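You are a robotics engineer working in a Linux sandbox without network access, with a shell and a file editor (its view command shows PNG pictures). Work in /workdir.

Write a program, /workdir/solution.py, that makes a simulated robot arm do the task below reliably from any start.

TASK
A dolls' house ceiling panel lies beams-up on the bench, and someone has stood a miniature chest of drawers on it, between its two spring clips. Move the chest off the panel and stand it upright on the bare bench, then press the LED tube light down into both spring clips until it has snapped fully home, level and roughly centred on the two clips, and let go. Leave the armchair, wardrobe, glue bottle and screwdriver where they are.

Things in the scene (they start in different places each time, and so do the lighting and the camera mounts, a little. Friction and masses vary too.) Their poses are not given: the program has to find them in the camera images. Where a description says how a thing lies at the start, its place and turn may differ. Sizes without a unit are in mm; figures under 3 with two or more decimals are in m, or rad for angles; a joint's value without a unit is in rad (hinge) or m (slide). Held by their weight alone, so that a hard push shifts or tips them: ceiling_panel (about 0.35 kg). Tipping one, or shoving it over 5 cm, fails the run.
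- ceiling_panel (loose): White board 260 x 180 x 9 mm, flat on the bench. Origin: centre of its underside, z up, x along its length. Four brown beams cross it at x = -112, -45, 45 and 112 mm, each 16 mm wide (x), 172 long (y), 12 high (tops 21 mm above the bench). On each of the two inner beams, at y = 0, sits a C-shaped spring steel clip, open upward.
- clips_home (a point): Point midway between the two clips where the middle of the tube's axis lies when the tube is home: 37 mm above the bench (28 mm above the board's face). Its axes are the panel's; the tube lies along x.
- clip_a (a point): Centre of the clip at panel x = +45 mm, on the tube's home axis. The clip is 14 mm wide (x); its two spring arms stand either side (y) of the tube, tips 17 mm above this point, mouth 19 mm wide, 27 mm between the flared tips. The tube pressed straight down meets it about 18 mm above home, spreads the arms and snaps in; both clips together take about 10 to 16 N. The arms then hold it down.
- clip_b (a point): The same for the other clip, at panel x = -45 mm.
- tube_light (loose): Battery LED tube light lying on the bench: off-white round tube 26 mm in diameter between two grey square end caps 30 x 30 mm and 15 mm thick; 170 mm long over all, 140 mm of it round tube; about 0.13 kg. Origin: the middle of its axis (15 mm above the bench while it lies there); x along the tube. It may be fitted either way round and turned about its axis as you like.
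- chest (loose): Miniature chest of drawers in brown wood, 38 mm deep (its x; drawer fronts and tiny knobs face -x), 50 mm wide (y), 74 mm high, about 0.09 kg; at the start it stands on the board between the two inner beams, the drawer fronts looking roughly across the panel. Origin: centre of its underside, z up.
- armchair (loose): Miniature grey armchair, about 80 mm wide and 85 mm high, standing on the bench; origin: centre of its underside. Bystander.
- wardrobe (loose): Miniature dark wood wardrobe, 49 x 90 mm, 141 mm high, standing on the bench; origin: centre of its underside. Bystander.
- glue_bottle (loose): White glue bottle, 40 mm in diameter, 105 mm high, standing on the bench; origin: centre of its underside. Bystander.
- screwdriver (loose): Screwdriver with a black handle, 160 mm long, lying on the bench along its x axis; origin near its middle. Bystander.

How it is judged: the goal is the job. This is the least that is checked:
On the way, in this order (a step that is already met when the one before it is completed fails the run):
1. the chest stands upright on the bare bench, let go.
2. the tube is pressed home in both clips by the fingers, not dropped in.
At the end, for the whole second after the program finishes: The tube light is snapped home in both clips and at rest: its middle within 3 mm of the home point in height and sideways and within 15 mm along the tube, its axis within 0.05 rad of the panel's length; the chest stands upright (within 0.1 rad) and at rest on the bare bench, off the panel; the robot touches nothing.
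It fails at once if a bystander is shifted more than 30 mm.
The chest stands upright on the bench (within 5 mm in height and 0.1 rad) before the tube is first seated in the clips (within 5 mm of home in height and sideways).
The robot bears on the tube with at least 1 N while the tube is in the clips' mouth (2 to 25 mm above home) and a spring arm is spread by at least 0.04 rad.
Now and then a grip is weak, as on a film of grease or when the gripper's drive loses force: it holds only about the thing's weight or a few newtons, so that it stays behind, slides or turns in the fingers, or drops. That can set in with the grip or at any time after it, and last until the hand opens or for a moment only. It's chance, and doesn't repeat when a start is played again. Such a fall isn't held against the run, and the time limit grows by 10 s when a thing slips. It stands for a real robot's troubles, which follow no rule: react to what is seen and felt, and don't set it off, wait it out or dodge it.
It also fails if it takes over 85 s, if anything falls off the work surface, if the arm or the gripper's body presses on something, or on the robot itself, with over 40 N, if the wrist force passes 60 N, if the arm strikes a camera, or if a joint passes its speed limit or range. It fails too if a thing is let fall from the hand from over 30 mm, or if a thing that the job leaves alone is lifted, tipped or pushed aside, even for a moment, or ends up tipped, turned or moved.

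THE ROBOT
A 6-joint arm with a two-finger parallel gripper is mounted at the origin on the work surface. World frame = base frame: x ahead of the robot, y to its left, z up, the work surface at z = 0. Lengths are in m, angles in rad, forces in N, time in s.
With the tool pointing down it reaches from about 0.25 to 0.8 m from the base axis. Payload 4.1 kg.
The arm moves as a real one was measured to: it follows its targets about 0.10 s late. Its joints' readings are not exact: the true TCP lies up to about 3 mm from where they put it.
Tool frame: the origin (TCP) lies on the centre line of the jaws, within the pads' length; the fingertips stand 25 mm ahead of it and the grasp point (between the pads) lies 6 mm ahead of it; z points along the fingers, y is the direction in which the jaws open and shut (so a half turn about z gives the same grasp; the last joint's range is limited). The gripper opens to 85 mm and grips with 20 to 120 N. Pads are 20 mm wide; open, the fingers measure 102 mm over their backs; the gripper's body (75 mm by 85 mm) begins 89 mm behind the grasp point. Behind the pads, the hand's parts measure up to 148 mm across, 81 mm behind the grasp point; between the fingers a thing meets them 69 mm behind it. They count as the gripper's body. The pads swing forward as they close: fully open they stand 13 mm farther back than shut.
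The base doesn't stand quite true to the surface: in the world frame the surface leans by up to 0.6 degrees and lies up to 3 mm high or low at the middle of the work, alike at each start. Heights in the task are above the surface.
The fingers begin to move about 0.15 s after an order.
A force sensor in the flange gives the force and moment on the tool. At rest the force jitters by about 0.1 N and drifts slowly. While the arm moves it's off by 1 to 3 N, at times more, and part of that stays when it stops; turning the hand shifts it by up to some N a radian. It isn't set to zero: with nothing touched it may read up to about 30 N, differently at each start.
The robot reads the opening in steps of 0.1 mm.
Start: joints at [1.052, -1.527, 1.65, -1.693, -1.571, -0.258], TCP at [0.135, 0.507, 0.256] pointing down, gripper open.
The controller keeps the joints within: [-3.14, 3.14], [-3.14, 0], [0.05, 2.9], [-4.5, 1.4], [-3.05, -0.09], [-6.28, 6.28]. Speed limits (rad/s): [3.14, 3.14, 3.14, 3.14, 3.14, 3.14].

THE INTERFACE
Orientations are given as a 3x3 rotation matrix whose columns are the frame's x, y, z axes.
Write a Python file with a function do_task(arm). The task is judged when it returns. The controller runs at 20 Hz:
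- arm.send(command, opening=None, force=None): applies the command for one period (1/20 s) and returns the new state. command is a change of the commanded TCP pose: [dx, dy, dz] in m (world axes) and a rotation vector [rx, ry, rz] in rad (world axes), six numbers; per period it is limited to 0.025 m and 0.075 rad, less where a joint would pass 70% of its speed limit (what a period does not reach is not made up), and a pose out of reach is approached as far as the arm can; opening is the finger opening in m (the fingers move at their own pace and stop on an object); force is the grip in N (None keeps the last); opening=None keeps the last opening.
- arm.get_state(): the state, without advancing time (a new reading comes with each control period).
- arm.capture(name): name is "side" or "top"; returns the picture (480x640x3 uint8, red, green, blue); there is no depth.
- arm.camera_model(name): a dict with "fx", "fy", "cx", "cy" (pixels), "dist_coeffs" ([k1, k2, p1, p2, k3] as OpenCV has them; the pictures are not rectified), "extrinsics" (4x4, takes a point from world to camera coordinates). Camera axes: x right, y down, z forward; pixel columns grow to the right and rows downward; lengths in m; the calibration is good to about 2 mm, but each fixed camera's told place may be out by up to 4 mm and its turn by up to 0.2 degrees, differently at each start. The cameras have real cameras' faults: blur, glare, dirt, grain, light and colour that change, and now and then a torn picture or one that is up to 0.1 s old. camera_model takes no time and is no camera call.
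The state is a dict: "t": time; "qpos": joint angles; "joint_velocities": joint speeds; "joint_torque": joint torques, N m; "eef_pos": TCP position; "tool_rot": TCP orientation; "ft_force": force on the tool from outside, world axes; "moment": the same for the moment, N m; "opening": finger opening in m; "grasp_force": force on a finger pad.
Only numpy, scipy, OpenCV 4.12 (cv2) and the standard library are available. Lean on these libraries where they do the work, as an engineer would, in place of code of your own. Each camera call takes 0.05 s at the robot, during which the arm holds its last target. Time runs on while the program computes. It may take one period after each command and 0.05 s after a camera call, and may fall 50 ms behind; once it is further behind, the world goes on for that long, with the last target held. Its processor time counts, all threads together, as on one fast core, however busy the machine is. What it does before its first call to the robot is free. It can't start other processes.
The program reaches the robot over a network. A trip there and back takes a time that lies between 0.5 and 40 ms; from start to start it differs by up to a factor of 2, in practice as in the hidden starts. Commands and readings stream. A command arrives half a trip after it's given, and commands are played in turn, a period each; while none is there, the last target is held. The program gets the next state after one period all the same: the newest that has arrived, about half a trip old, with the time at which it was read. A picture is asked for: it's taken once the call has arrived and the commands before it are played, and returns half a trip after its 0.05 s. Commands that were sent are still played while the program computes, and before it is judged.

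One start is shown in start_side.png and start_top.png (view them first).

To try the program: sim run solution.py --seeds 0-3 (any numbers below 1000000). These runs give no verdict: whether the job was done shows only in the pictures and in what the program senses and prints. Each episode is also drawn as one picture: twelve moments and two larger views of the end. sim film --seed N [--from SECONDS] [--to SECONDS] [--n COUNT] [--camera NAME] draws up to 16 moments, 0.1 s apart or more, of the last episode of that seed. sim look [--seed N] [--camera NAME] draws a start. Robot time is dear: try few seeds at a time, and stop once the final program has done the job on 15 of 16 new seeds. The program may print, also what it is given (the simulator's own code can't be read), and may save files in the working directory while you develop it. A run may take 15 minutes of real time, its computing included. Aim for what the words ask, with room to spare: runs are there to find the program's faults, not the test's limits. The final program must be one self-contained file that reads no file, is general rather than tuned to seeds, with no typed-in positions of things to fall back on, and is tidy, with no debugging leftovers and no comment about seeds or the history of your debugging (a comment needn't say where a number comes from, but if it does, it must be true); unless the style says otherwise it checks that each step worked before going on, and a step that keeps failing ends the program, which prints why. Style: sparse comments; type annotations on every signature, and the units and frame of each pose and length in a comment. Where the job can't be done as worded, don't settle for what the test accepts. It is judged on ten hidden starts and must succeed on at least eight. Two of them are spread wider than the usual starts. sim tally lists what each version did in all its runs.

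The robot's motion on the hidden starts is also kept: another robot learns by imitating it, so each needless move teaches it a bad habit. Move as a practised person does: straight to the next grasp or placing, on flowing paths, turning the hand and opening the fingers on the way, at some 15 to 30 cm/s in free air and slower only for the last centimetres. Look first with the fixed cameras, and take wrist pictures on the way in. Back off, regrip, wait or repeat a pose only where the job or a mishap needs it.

View /workdir/start_side.png

View /workdir/start_top.png

```bash
cd /workdir; ls -la; sim --help; sim run --help; sim look --help; sim film --help; python3 -V; nproc
```

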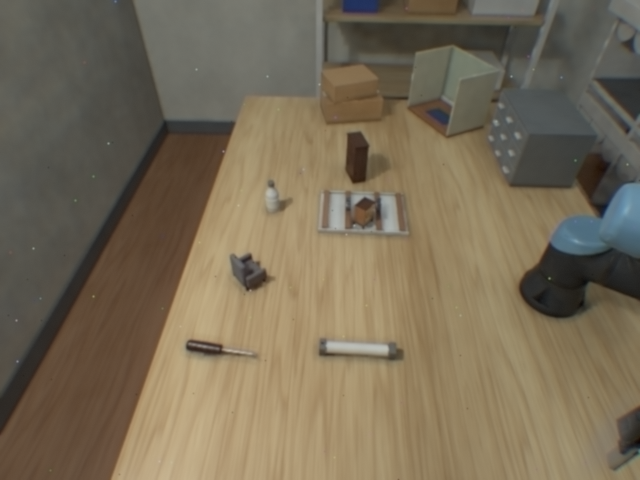

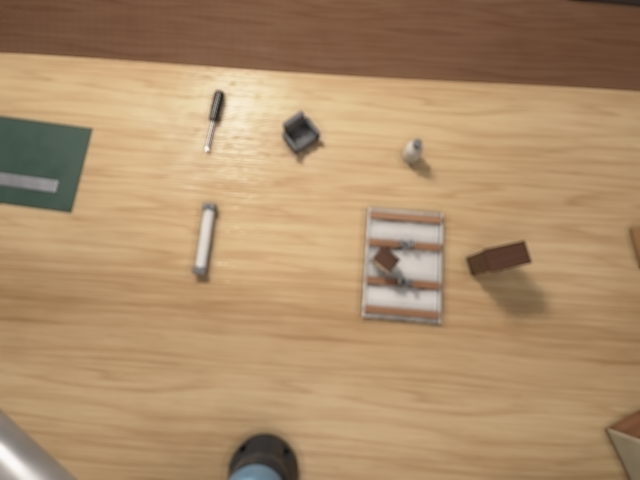

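```text
total 516
drwxr-xr-x  3 agent agent   4096 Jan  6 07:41 .
drwxr-xr-x 23 root  root    4096 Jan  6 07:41 ..
drwxr-xr-x  2 agent agent   4096 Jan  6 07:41 pics
-rw-r--r--  1 agent agent 280689 Jan  1  1970 start_side.png
-rw-r--r--  1 agent agent 230522 Jan  1  1970 start_top.png
usage: sim [-h] {run,look,film,tally} ...

positional arguments:
  {run,look,film,tally}

options:
  -h, --help            show this help message and exit
usage: sim run [-h] [--seeds SEEDS] [--film] program

positional arguments:
  program

options:
  -h, --help     show this help message and exit
  --seeds SEEDS
  --film
usage: sim look [-h] [--seed SEED] [--camera CAMERA]

options:
  -h, --help       show this help message and exit
  --seed SEED
  --camera CAMERA
usage: sim film [-h] [--seed SEED] [--from START] [--to STOP] [--n N]
                [--camera CAMERA]

options:
  -h, --help       show this help message and exit
  --seed SEED
  --from START
  --to STOP
  --n N
  --camera CAMERA
Python 3.13.15
4
```

```bash
cd /workdir; sim look --seed 1; sim look --seed 2 --camera top; ls -la pics; sim tally; python3 -c "import matplotlib" ; python3 -c "import PIL; import scipy; print(scipy.__version__)"
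```

```text
picture: /workdir/pics/look_1.png
picture: /workdir/pics/look_2.png
total 828
drwxr-xr-x 2 agent agent   4096 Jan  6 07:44 .
drwxr-xr-x 3 agent agent   4096 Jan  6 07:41 ..
-rw-r--r-- 1 agent agent 303133 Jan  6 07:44 look_1.png
-rw-r--r-- 1 agent agent 530963 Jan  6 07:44 look_2.png
no runs yet
1.16.1
Traceback (most recent call last):
  File "<string>", line 1, in <module>
    import matplotlib
ModuleNotFoundError: No module named 'matplotlib'
```

View /workdir/pics/look_1.png

View /workdir/pics/look_2.png

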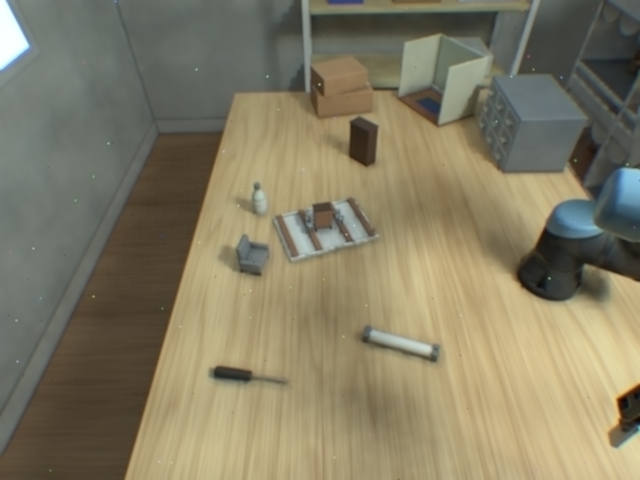

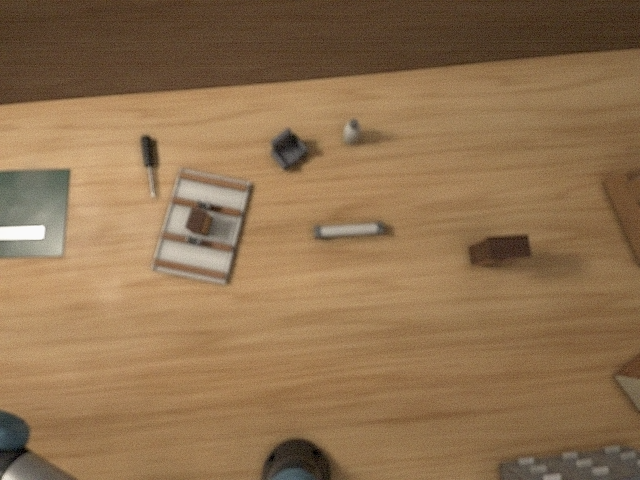

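```bash
cd /workdir; mkdir -p data; cat > grab.py <<'E'
import numpy as np, pickle, os, time
def do_task(arm):
    d={'state':arm.get_state(),'cam':{n:arm.camera_model(n) for n in('top','side')},'top':[],'side':[]}
    for i in range(4):
        for n in('top','side'): d[n].append(arm.capture(n))
    k=len([f for f in os.listdir('/workdir/data') if f.startswith('s')])
    pickle.dump(d,open(f'/workdir/data/s{k:02d}.pkl','wb'))
    print(k, arm.get_state()['t'])
    if k==0: print(d['state'],d['cam'])
E
sim run grab.py --seeds 0; for s in 1 2 3 4 5 6 7 8 9 10 11; do sim run grab.py --seeds $s; done; ls data
```

```text
seed 0: ran (1.88 s)
  peaks (forces smoothed over 0.04 s; joint_speed as a share of its limit): {'wrist_N': 0.02, 'joint_speed': 0.0}
  printed:
    0 0.575
    {'t': 0.0, 'qpos': array([ 1.051896, -1.527096,  1.649604, -1.6932  , -1.5708  , -0.258108]), 'joint_velocities': array([ 0.00080067, -0.00054011, -0.00144141, -0.00058159, -0.00131296,
            0.00037373]), 'joint_torque': array([-1.25274510e-01, -2.46220432e+01, -2.29970499e+01, -2.53232988e+00,
           -5.13242029e-04,  2.82411974e-03]), 'eef_pos': array([0.13537139, 0.50723493, 0.25615472]), 'tool_rot': array([[ 2.57846165e-01,  9.66185982e-01, -4.85486370e-05],
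           [ 9.66185978e-01, -2.57846169e-01, -9.24153796e-05],
           [-1.01808524e-04, -2.30780611e-05, -9.99999995e-01]]), 'ft_force': array([ 2.75480451,  5.06686256, -8.47245839]), 'moment': array([ 0.13116778, -0.16497921, -0.05511133]), 'grasp_force': 0.0, 'opening': 0.08544} {'top': {'fx': 492.0, 'fy': 492.0, 'cx': 319.6, 'cy': 209.0, 'dist_coeffs': array([ 0.16, -0.22,  0.  ,  0.  ,  0.  ]), 'extrinsics': array([[-0.02306568, -0.99971222,  0.00659167, -0.09746215],
           [-0.97694111,  0.02113943, -0.21245987,  0.58549909],
           [ 0.21225938, -0.0113402 , -0.97714756,  1.09425903],
           [ 0.        ,  0.        ,  0.        ,  1.        ]])}, 'side': {'fx': 436.02666666666664, 'fy': 436.02666666666664, 'cx': 319.5, 'cy': 239.5, 'dist_coeffs': array([-0.05,  0.06,  0.  ,  0.  ,  0.  ]), 'extrinsics': array([[-0.99934628, -0.03128868,  0.01811154,  0.58327219],
           [-0.03481029,  0.69753967, -0.71570011,  0.13351365],
           [ 0.0097598 , -0.71586271, -0.69817284,  1.09388523],
           [ 0.        ,  0.        ,  0.        ,  1.        ]])}}
1 run
seed 1: ran (1.86 s)
  peaks (forces smoothed over 0.04 s; joint_speed as a share of its limit): {'wrist_N': 0.02, 'joint_speed': 0.0}
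  printed:
    1 0.55
1 run
seed 2: ran (1.8 s)
  peaks (forces smoothed over 0.04 s; joint_speed as a share of its limit): {'wrist_N': 0.02, 'joint_speed': 0.0}
  printed:
    2 0.4917
1 run
seed 3: ran (1.83 s)
  peaks (forces smoothed over 0.04 s; joint_speed as a share of its limit): {'wrist_N': 0.02, 'joint_speed': 0.0}
  printed:
    3 0.525
1 run
seed 4: ran (1.87 s)
  peaks (forces smoothed over 0.04 s; joint_speed as a share of its limit): {'wrist_N': 0.02, 'joint_speed': 0.0}
  printed:
    4 0.5583
1 run
seed 5: ran (1.8 s)
  peaks (forces smoothed over 0.04 s; joint_speed as a share of its limit): {'wrist_N': 0.02, 'joint_speed': 0.0}
  printed:
    5 0.5
1 run
seed 6: ran (1.88 s)
  peaks (forces smoothed over 0.04 s; joint_speed as a share of its limit): {'wrist_N': 0.02, 'joint_speed': 0.0}
  printed:
    6 0.575
1 run
seed 7: ran (1.8 s)
  peaks (forces smoothed over 0.04 s; joint_speed as a share of its limit): {'wrist_N': 0.02, 'joint_speed': 0.0}
  printed:
    7 0.4917
1 run
seed 8: ran (1.82 s)
  peaks (forces smoothed over 0.04 s; joint_speed as a share of its limit): {'wrist_N': 0.02, 'joint_speed': 0.0}
  printed:
    8 0.5083
1 run
seed 9: ran (1.84 s)
  peaks (forces smoothed over 0.04 s; joint_speed as a share of its limit): {'wrist_N': 0.02, 'joint_speed': 0.0}
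  printed:
    9 0.5333
1 run
seed 10: ran (1.81 s)
  peaks (forces smoothed over 0.04 s; joint_speed as a share of its limit): {'wrist_N': 0.02, 'joint_speed': 0.0}
  printed:
    10 0.5
1 run
seed 11: ran (1.86 s)
  peaks (forces smoothed over 0.04 s; joint_speed as a share of its limit): {'wrist_N': 0.02, 'joint_speed': 0.0}
  printed:
    11 0.55
1 run
s00.pkl
s01.pkl
s02.pkl
s03.pkl
s04.pkl
s05.pkl
s06.pkl
s07.pkl
s08.pkl
s09.pkl
s10.pkl
s11.pkl
```

```bash
cd /workdir; cat > mont.py <<'E'
import pickle,cv2,numpy as np
D=[pickle.load(open(f'data/s{k:02d}.pkl','rb')) for k in range(12)]
for n in('top','side'):
    ims=[np.median(d[n],0).astype(np.uint8)[...,::-1] for d in D]
    cv2.imwrite(f'm_{n}.png',np.vstack([np.hstack(ims[i:i+3]) for i in range(0,12,3)]))
for d in D:
    for n in('top','side'):
        E=d['cam'][n]['extrinsics'];print(n,(-E[:3,:3].T@E[:3,3]).round(3),end=' ')
    print(d['state']['qpos'].round(3))
E
python3 mont.py
```

View /workdir/m_top.png

View /workdir/m_side.png

```text
top [ 0.337 -0.097  1.194] side [0.577 0.708 0.849] [ 1.052 -1.527  1.65  -1.693 -1.571 -0.258]
top [ 0.323 -0.087  1.217] side [0.576 0.723 0.863] [ 1.052 -1.527  1.65  -1.693 -1.571 -0.258]
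top [ 0.332 -0.069  1.22 ] side [0.572 0.726 0.884] [ 1.052 -1.527  1.65  -1.693 -1.571 -0.258]
top [ 0.345 -0.086  1.221] side [0.556 0.73  0.848] [ 1.052 -1.527  1.65  -1.693 -1.571 -0.258]
top [ 0.323 -0.1    1.221] side [0.592 0.697 0.877] [ 1.052 -1.527  1.65  -1.693 -1.571 -0.258]
top [ 0.331 -0.075  1.208] side [0.561 0.72  0.867] [ 1.052 -1.527  1.65  -1.693 -1.571 -0.258]
top [ 0.359 -0.101  1.209] side [0.578 0.707 0.86 ] [ 1.052 -1.527  1.65  -1.693 -1.571 -0.258]
top [ 0.32  -0.096  1.2  ] side [0.559 0.703 0.868] [ 1.052 -1.527  1.65  -1.693 -1.571 -0.258]
top [ 0.353 -0.077  1.211] side [0.592 0.711 0.886] [ 1.052 -1.527  1.65  -1.693 -1.571 -0.258]
top [ 0.331 -0.089  1.221] side [0.59  0.724 0.872] [ 1.052 -1.527  1.65  -1.693 -1.571 -0.258]
top [ 0.358 -0.095  1.227] side [0.594 0.726 0.886] [ 1.052 -1.527  1.65  -1.693 -1.571 -0.258]
top [ 0.33  -0.095  1.227] side [0.583 0.707 0.889] [ 1.052 -1.527  1.65  -1.693 -1.571 -0.258]
```

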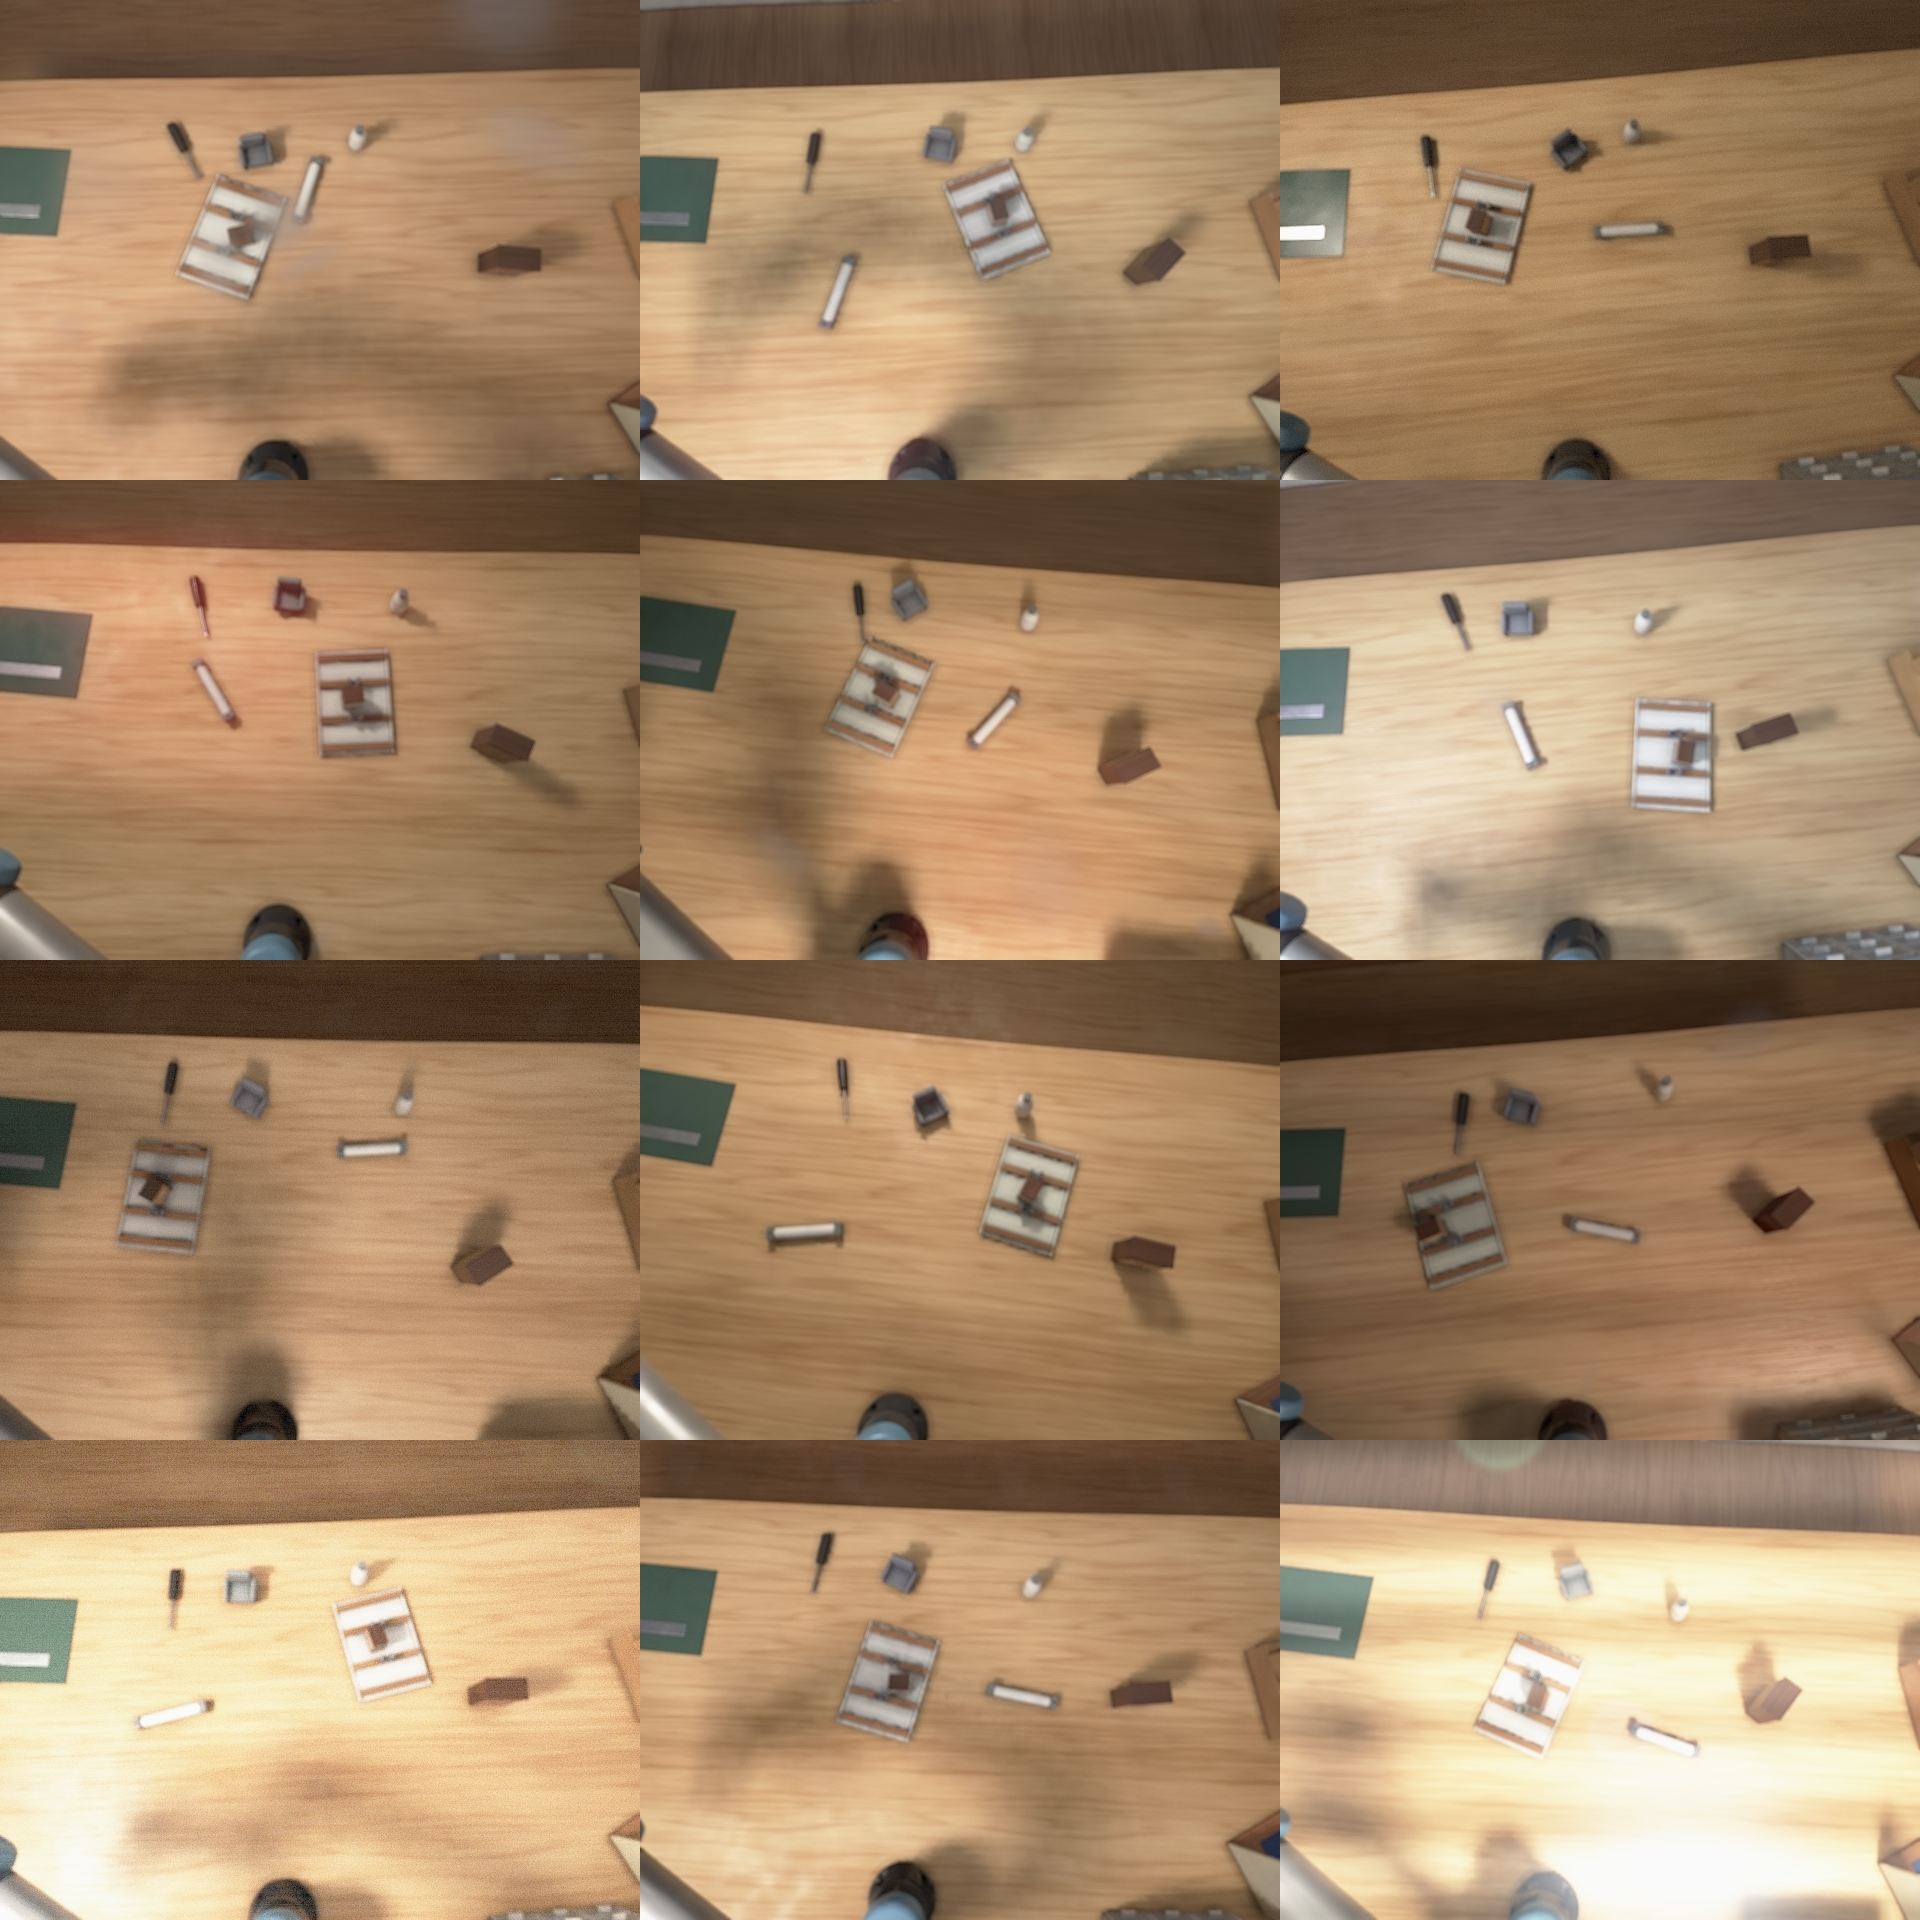

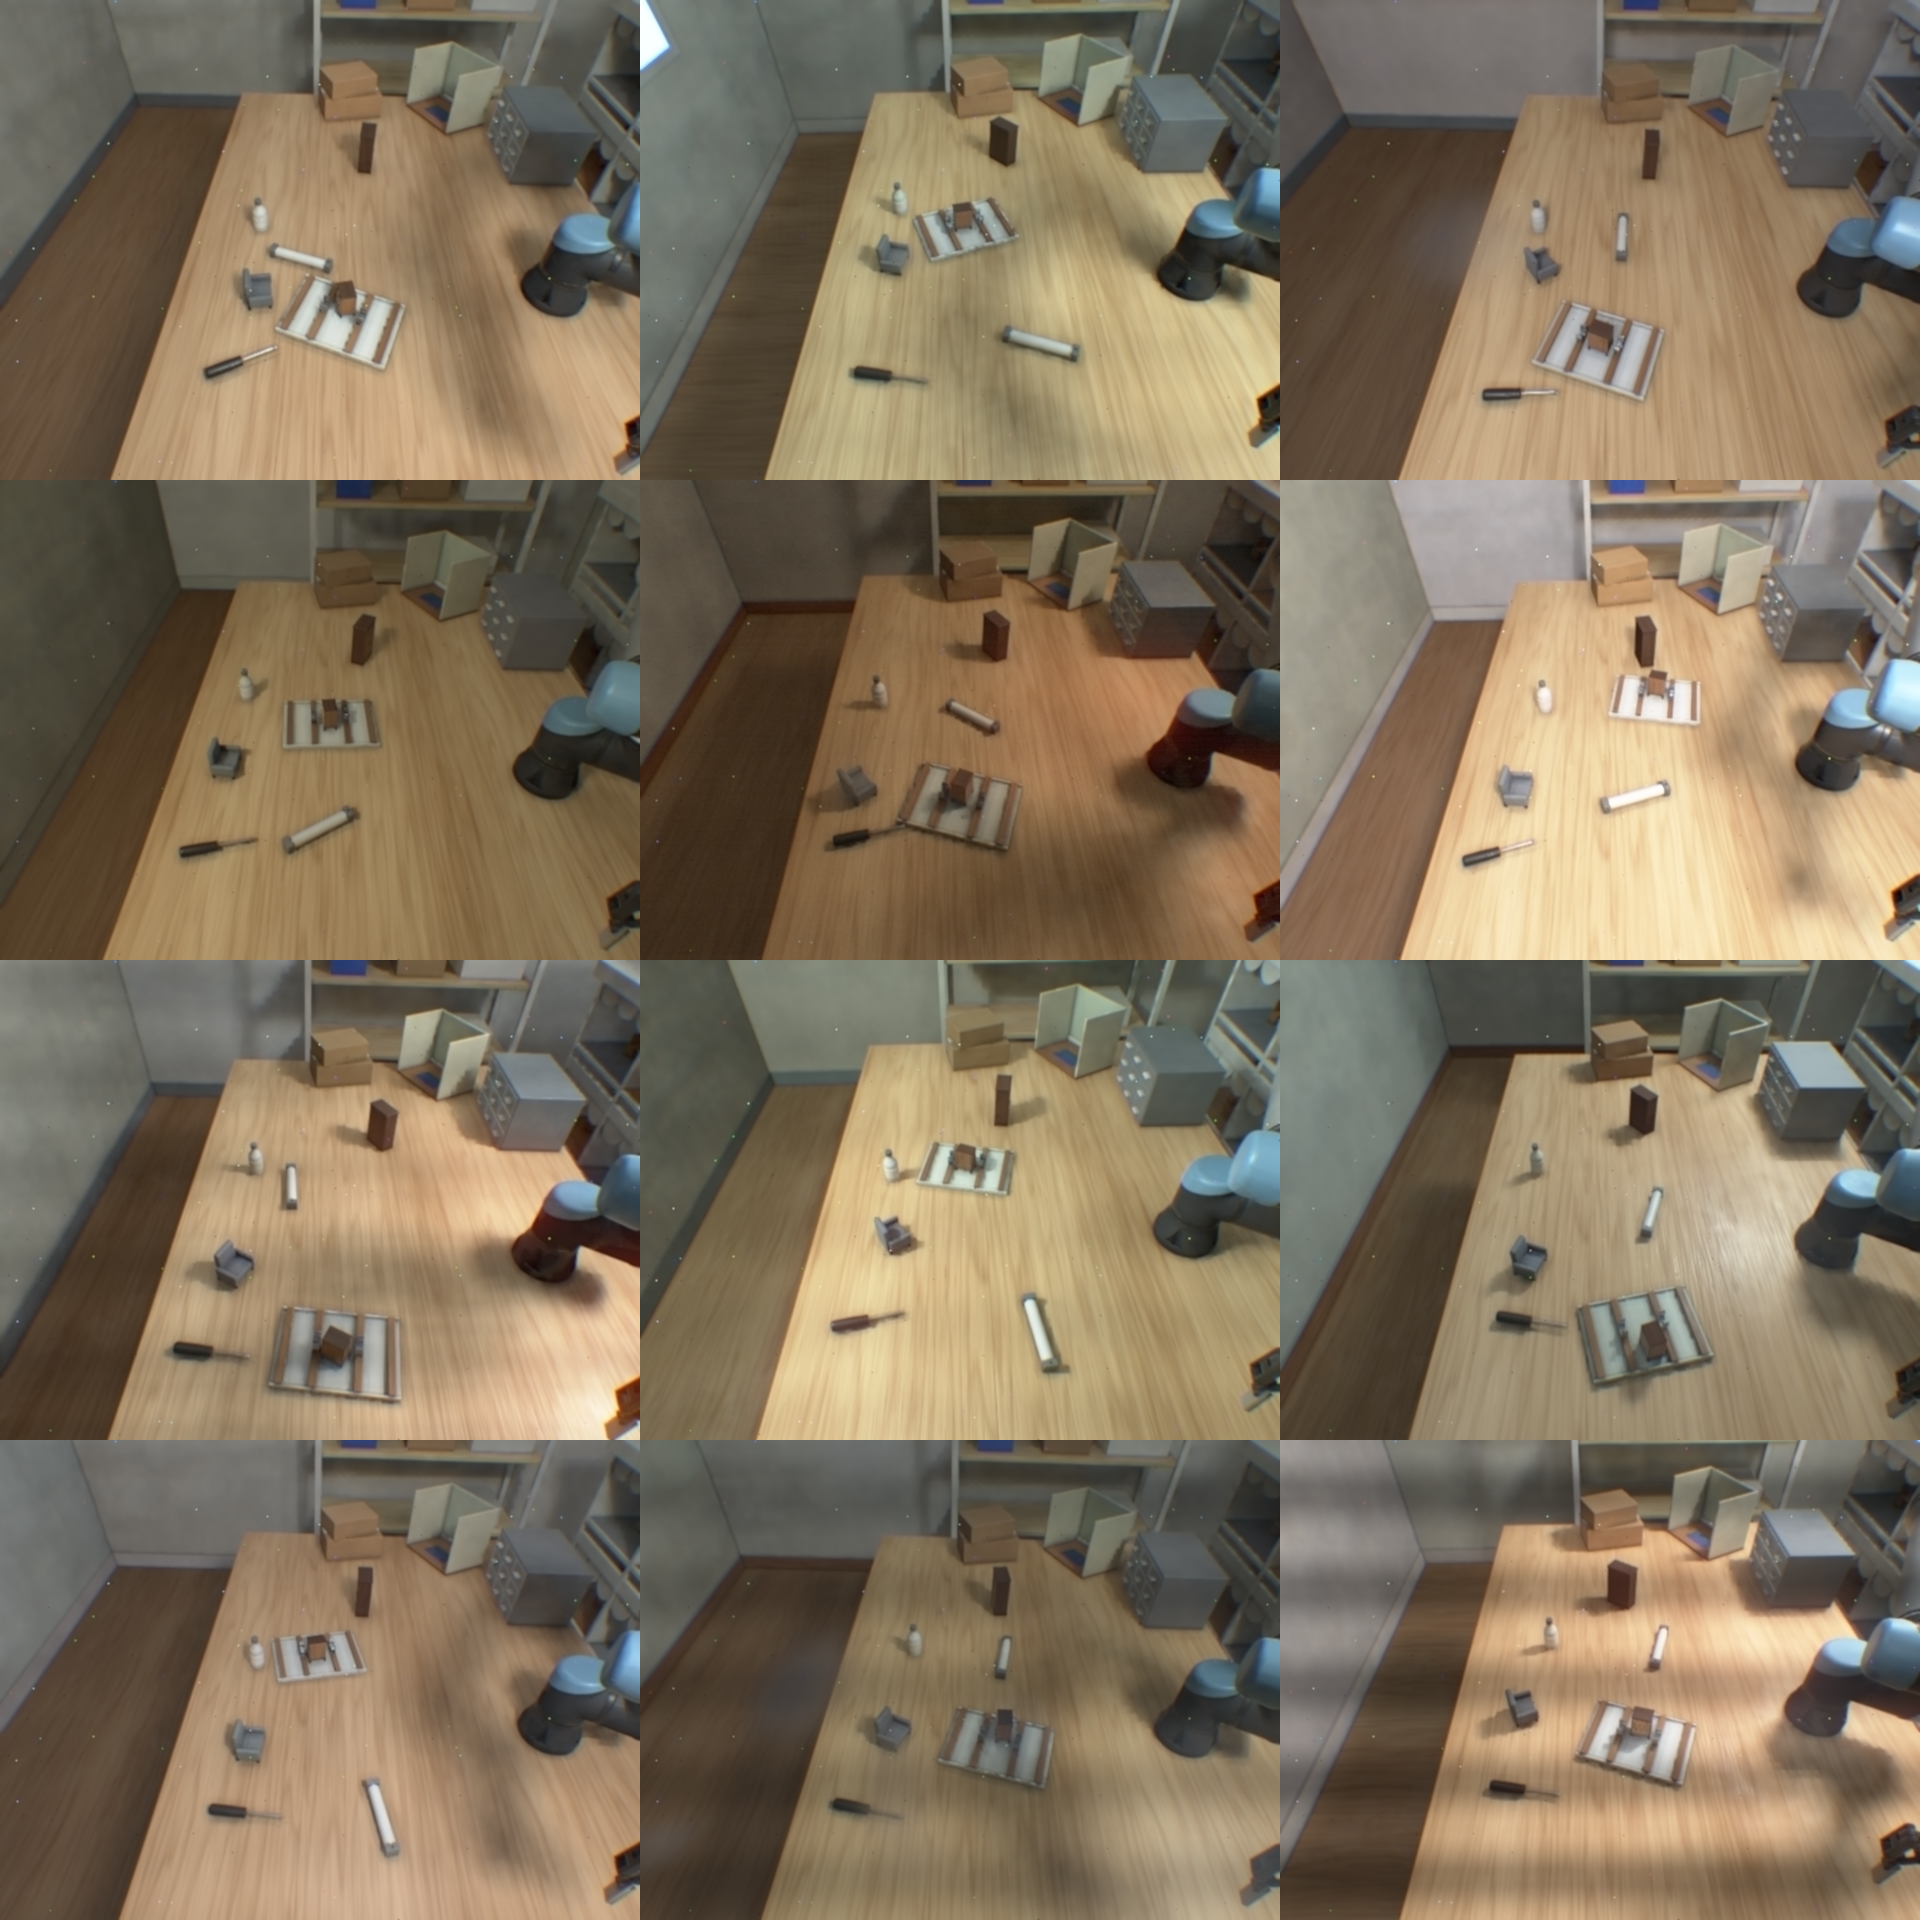

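```bash
cd /workdir; cat > zoom.py <<'E'
import pickle,cv2,numpy as np
D=[pickle.load(open(f'data/s{k:02d}.pkl','rb')) for k in range(12)]
P={0:((232,236),(340,320)),2:((203,226),(320,350)),6:((165,236),(335,393)),7:((390,236),(325,205)),11:((250,254),(355,300)),8:((175,265),(365,375))}
rows=[]
for k,ps in P.items():
    r=[]
    for n,(x,y) in zip(('top','side'),ps):
        im=np.mean(D[k][n],0).astype(np.uint8)[...,::-1]
        r.append(cv2.resize(im[y-65:y+65,x-75:x+75],None,fx=3.2,fy=3.2,interpolation=cv2.INTER_CUBIC))
    rows.append(np.hstack(r))
cv2.imwrite('z.png',np.vstack([np.hstack(rows[i:i+2]) for i in (0,2,4)]))
E
python3 zoom.py
```

View /workdir/z.png

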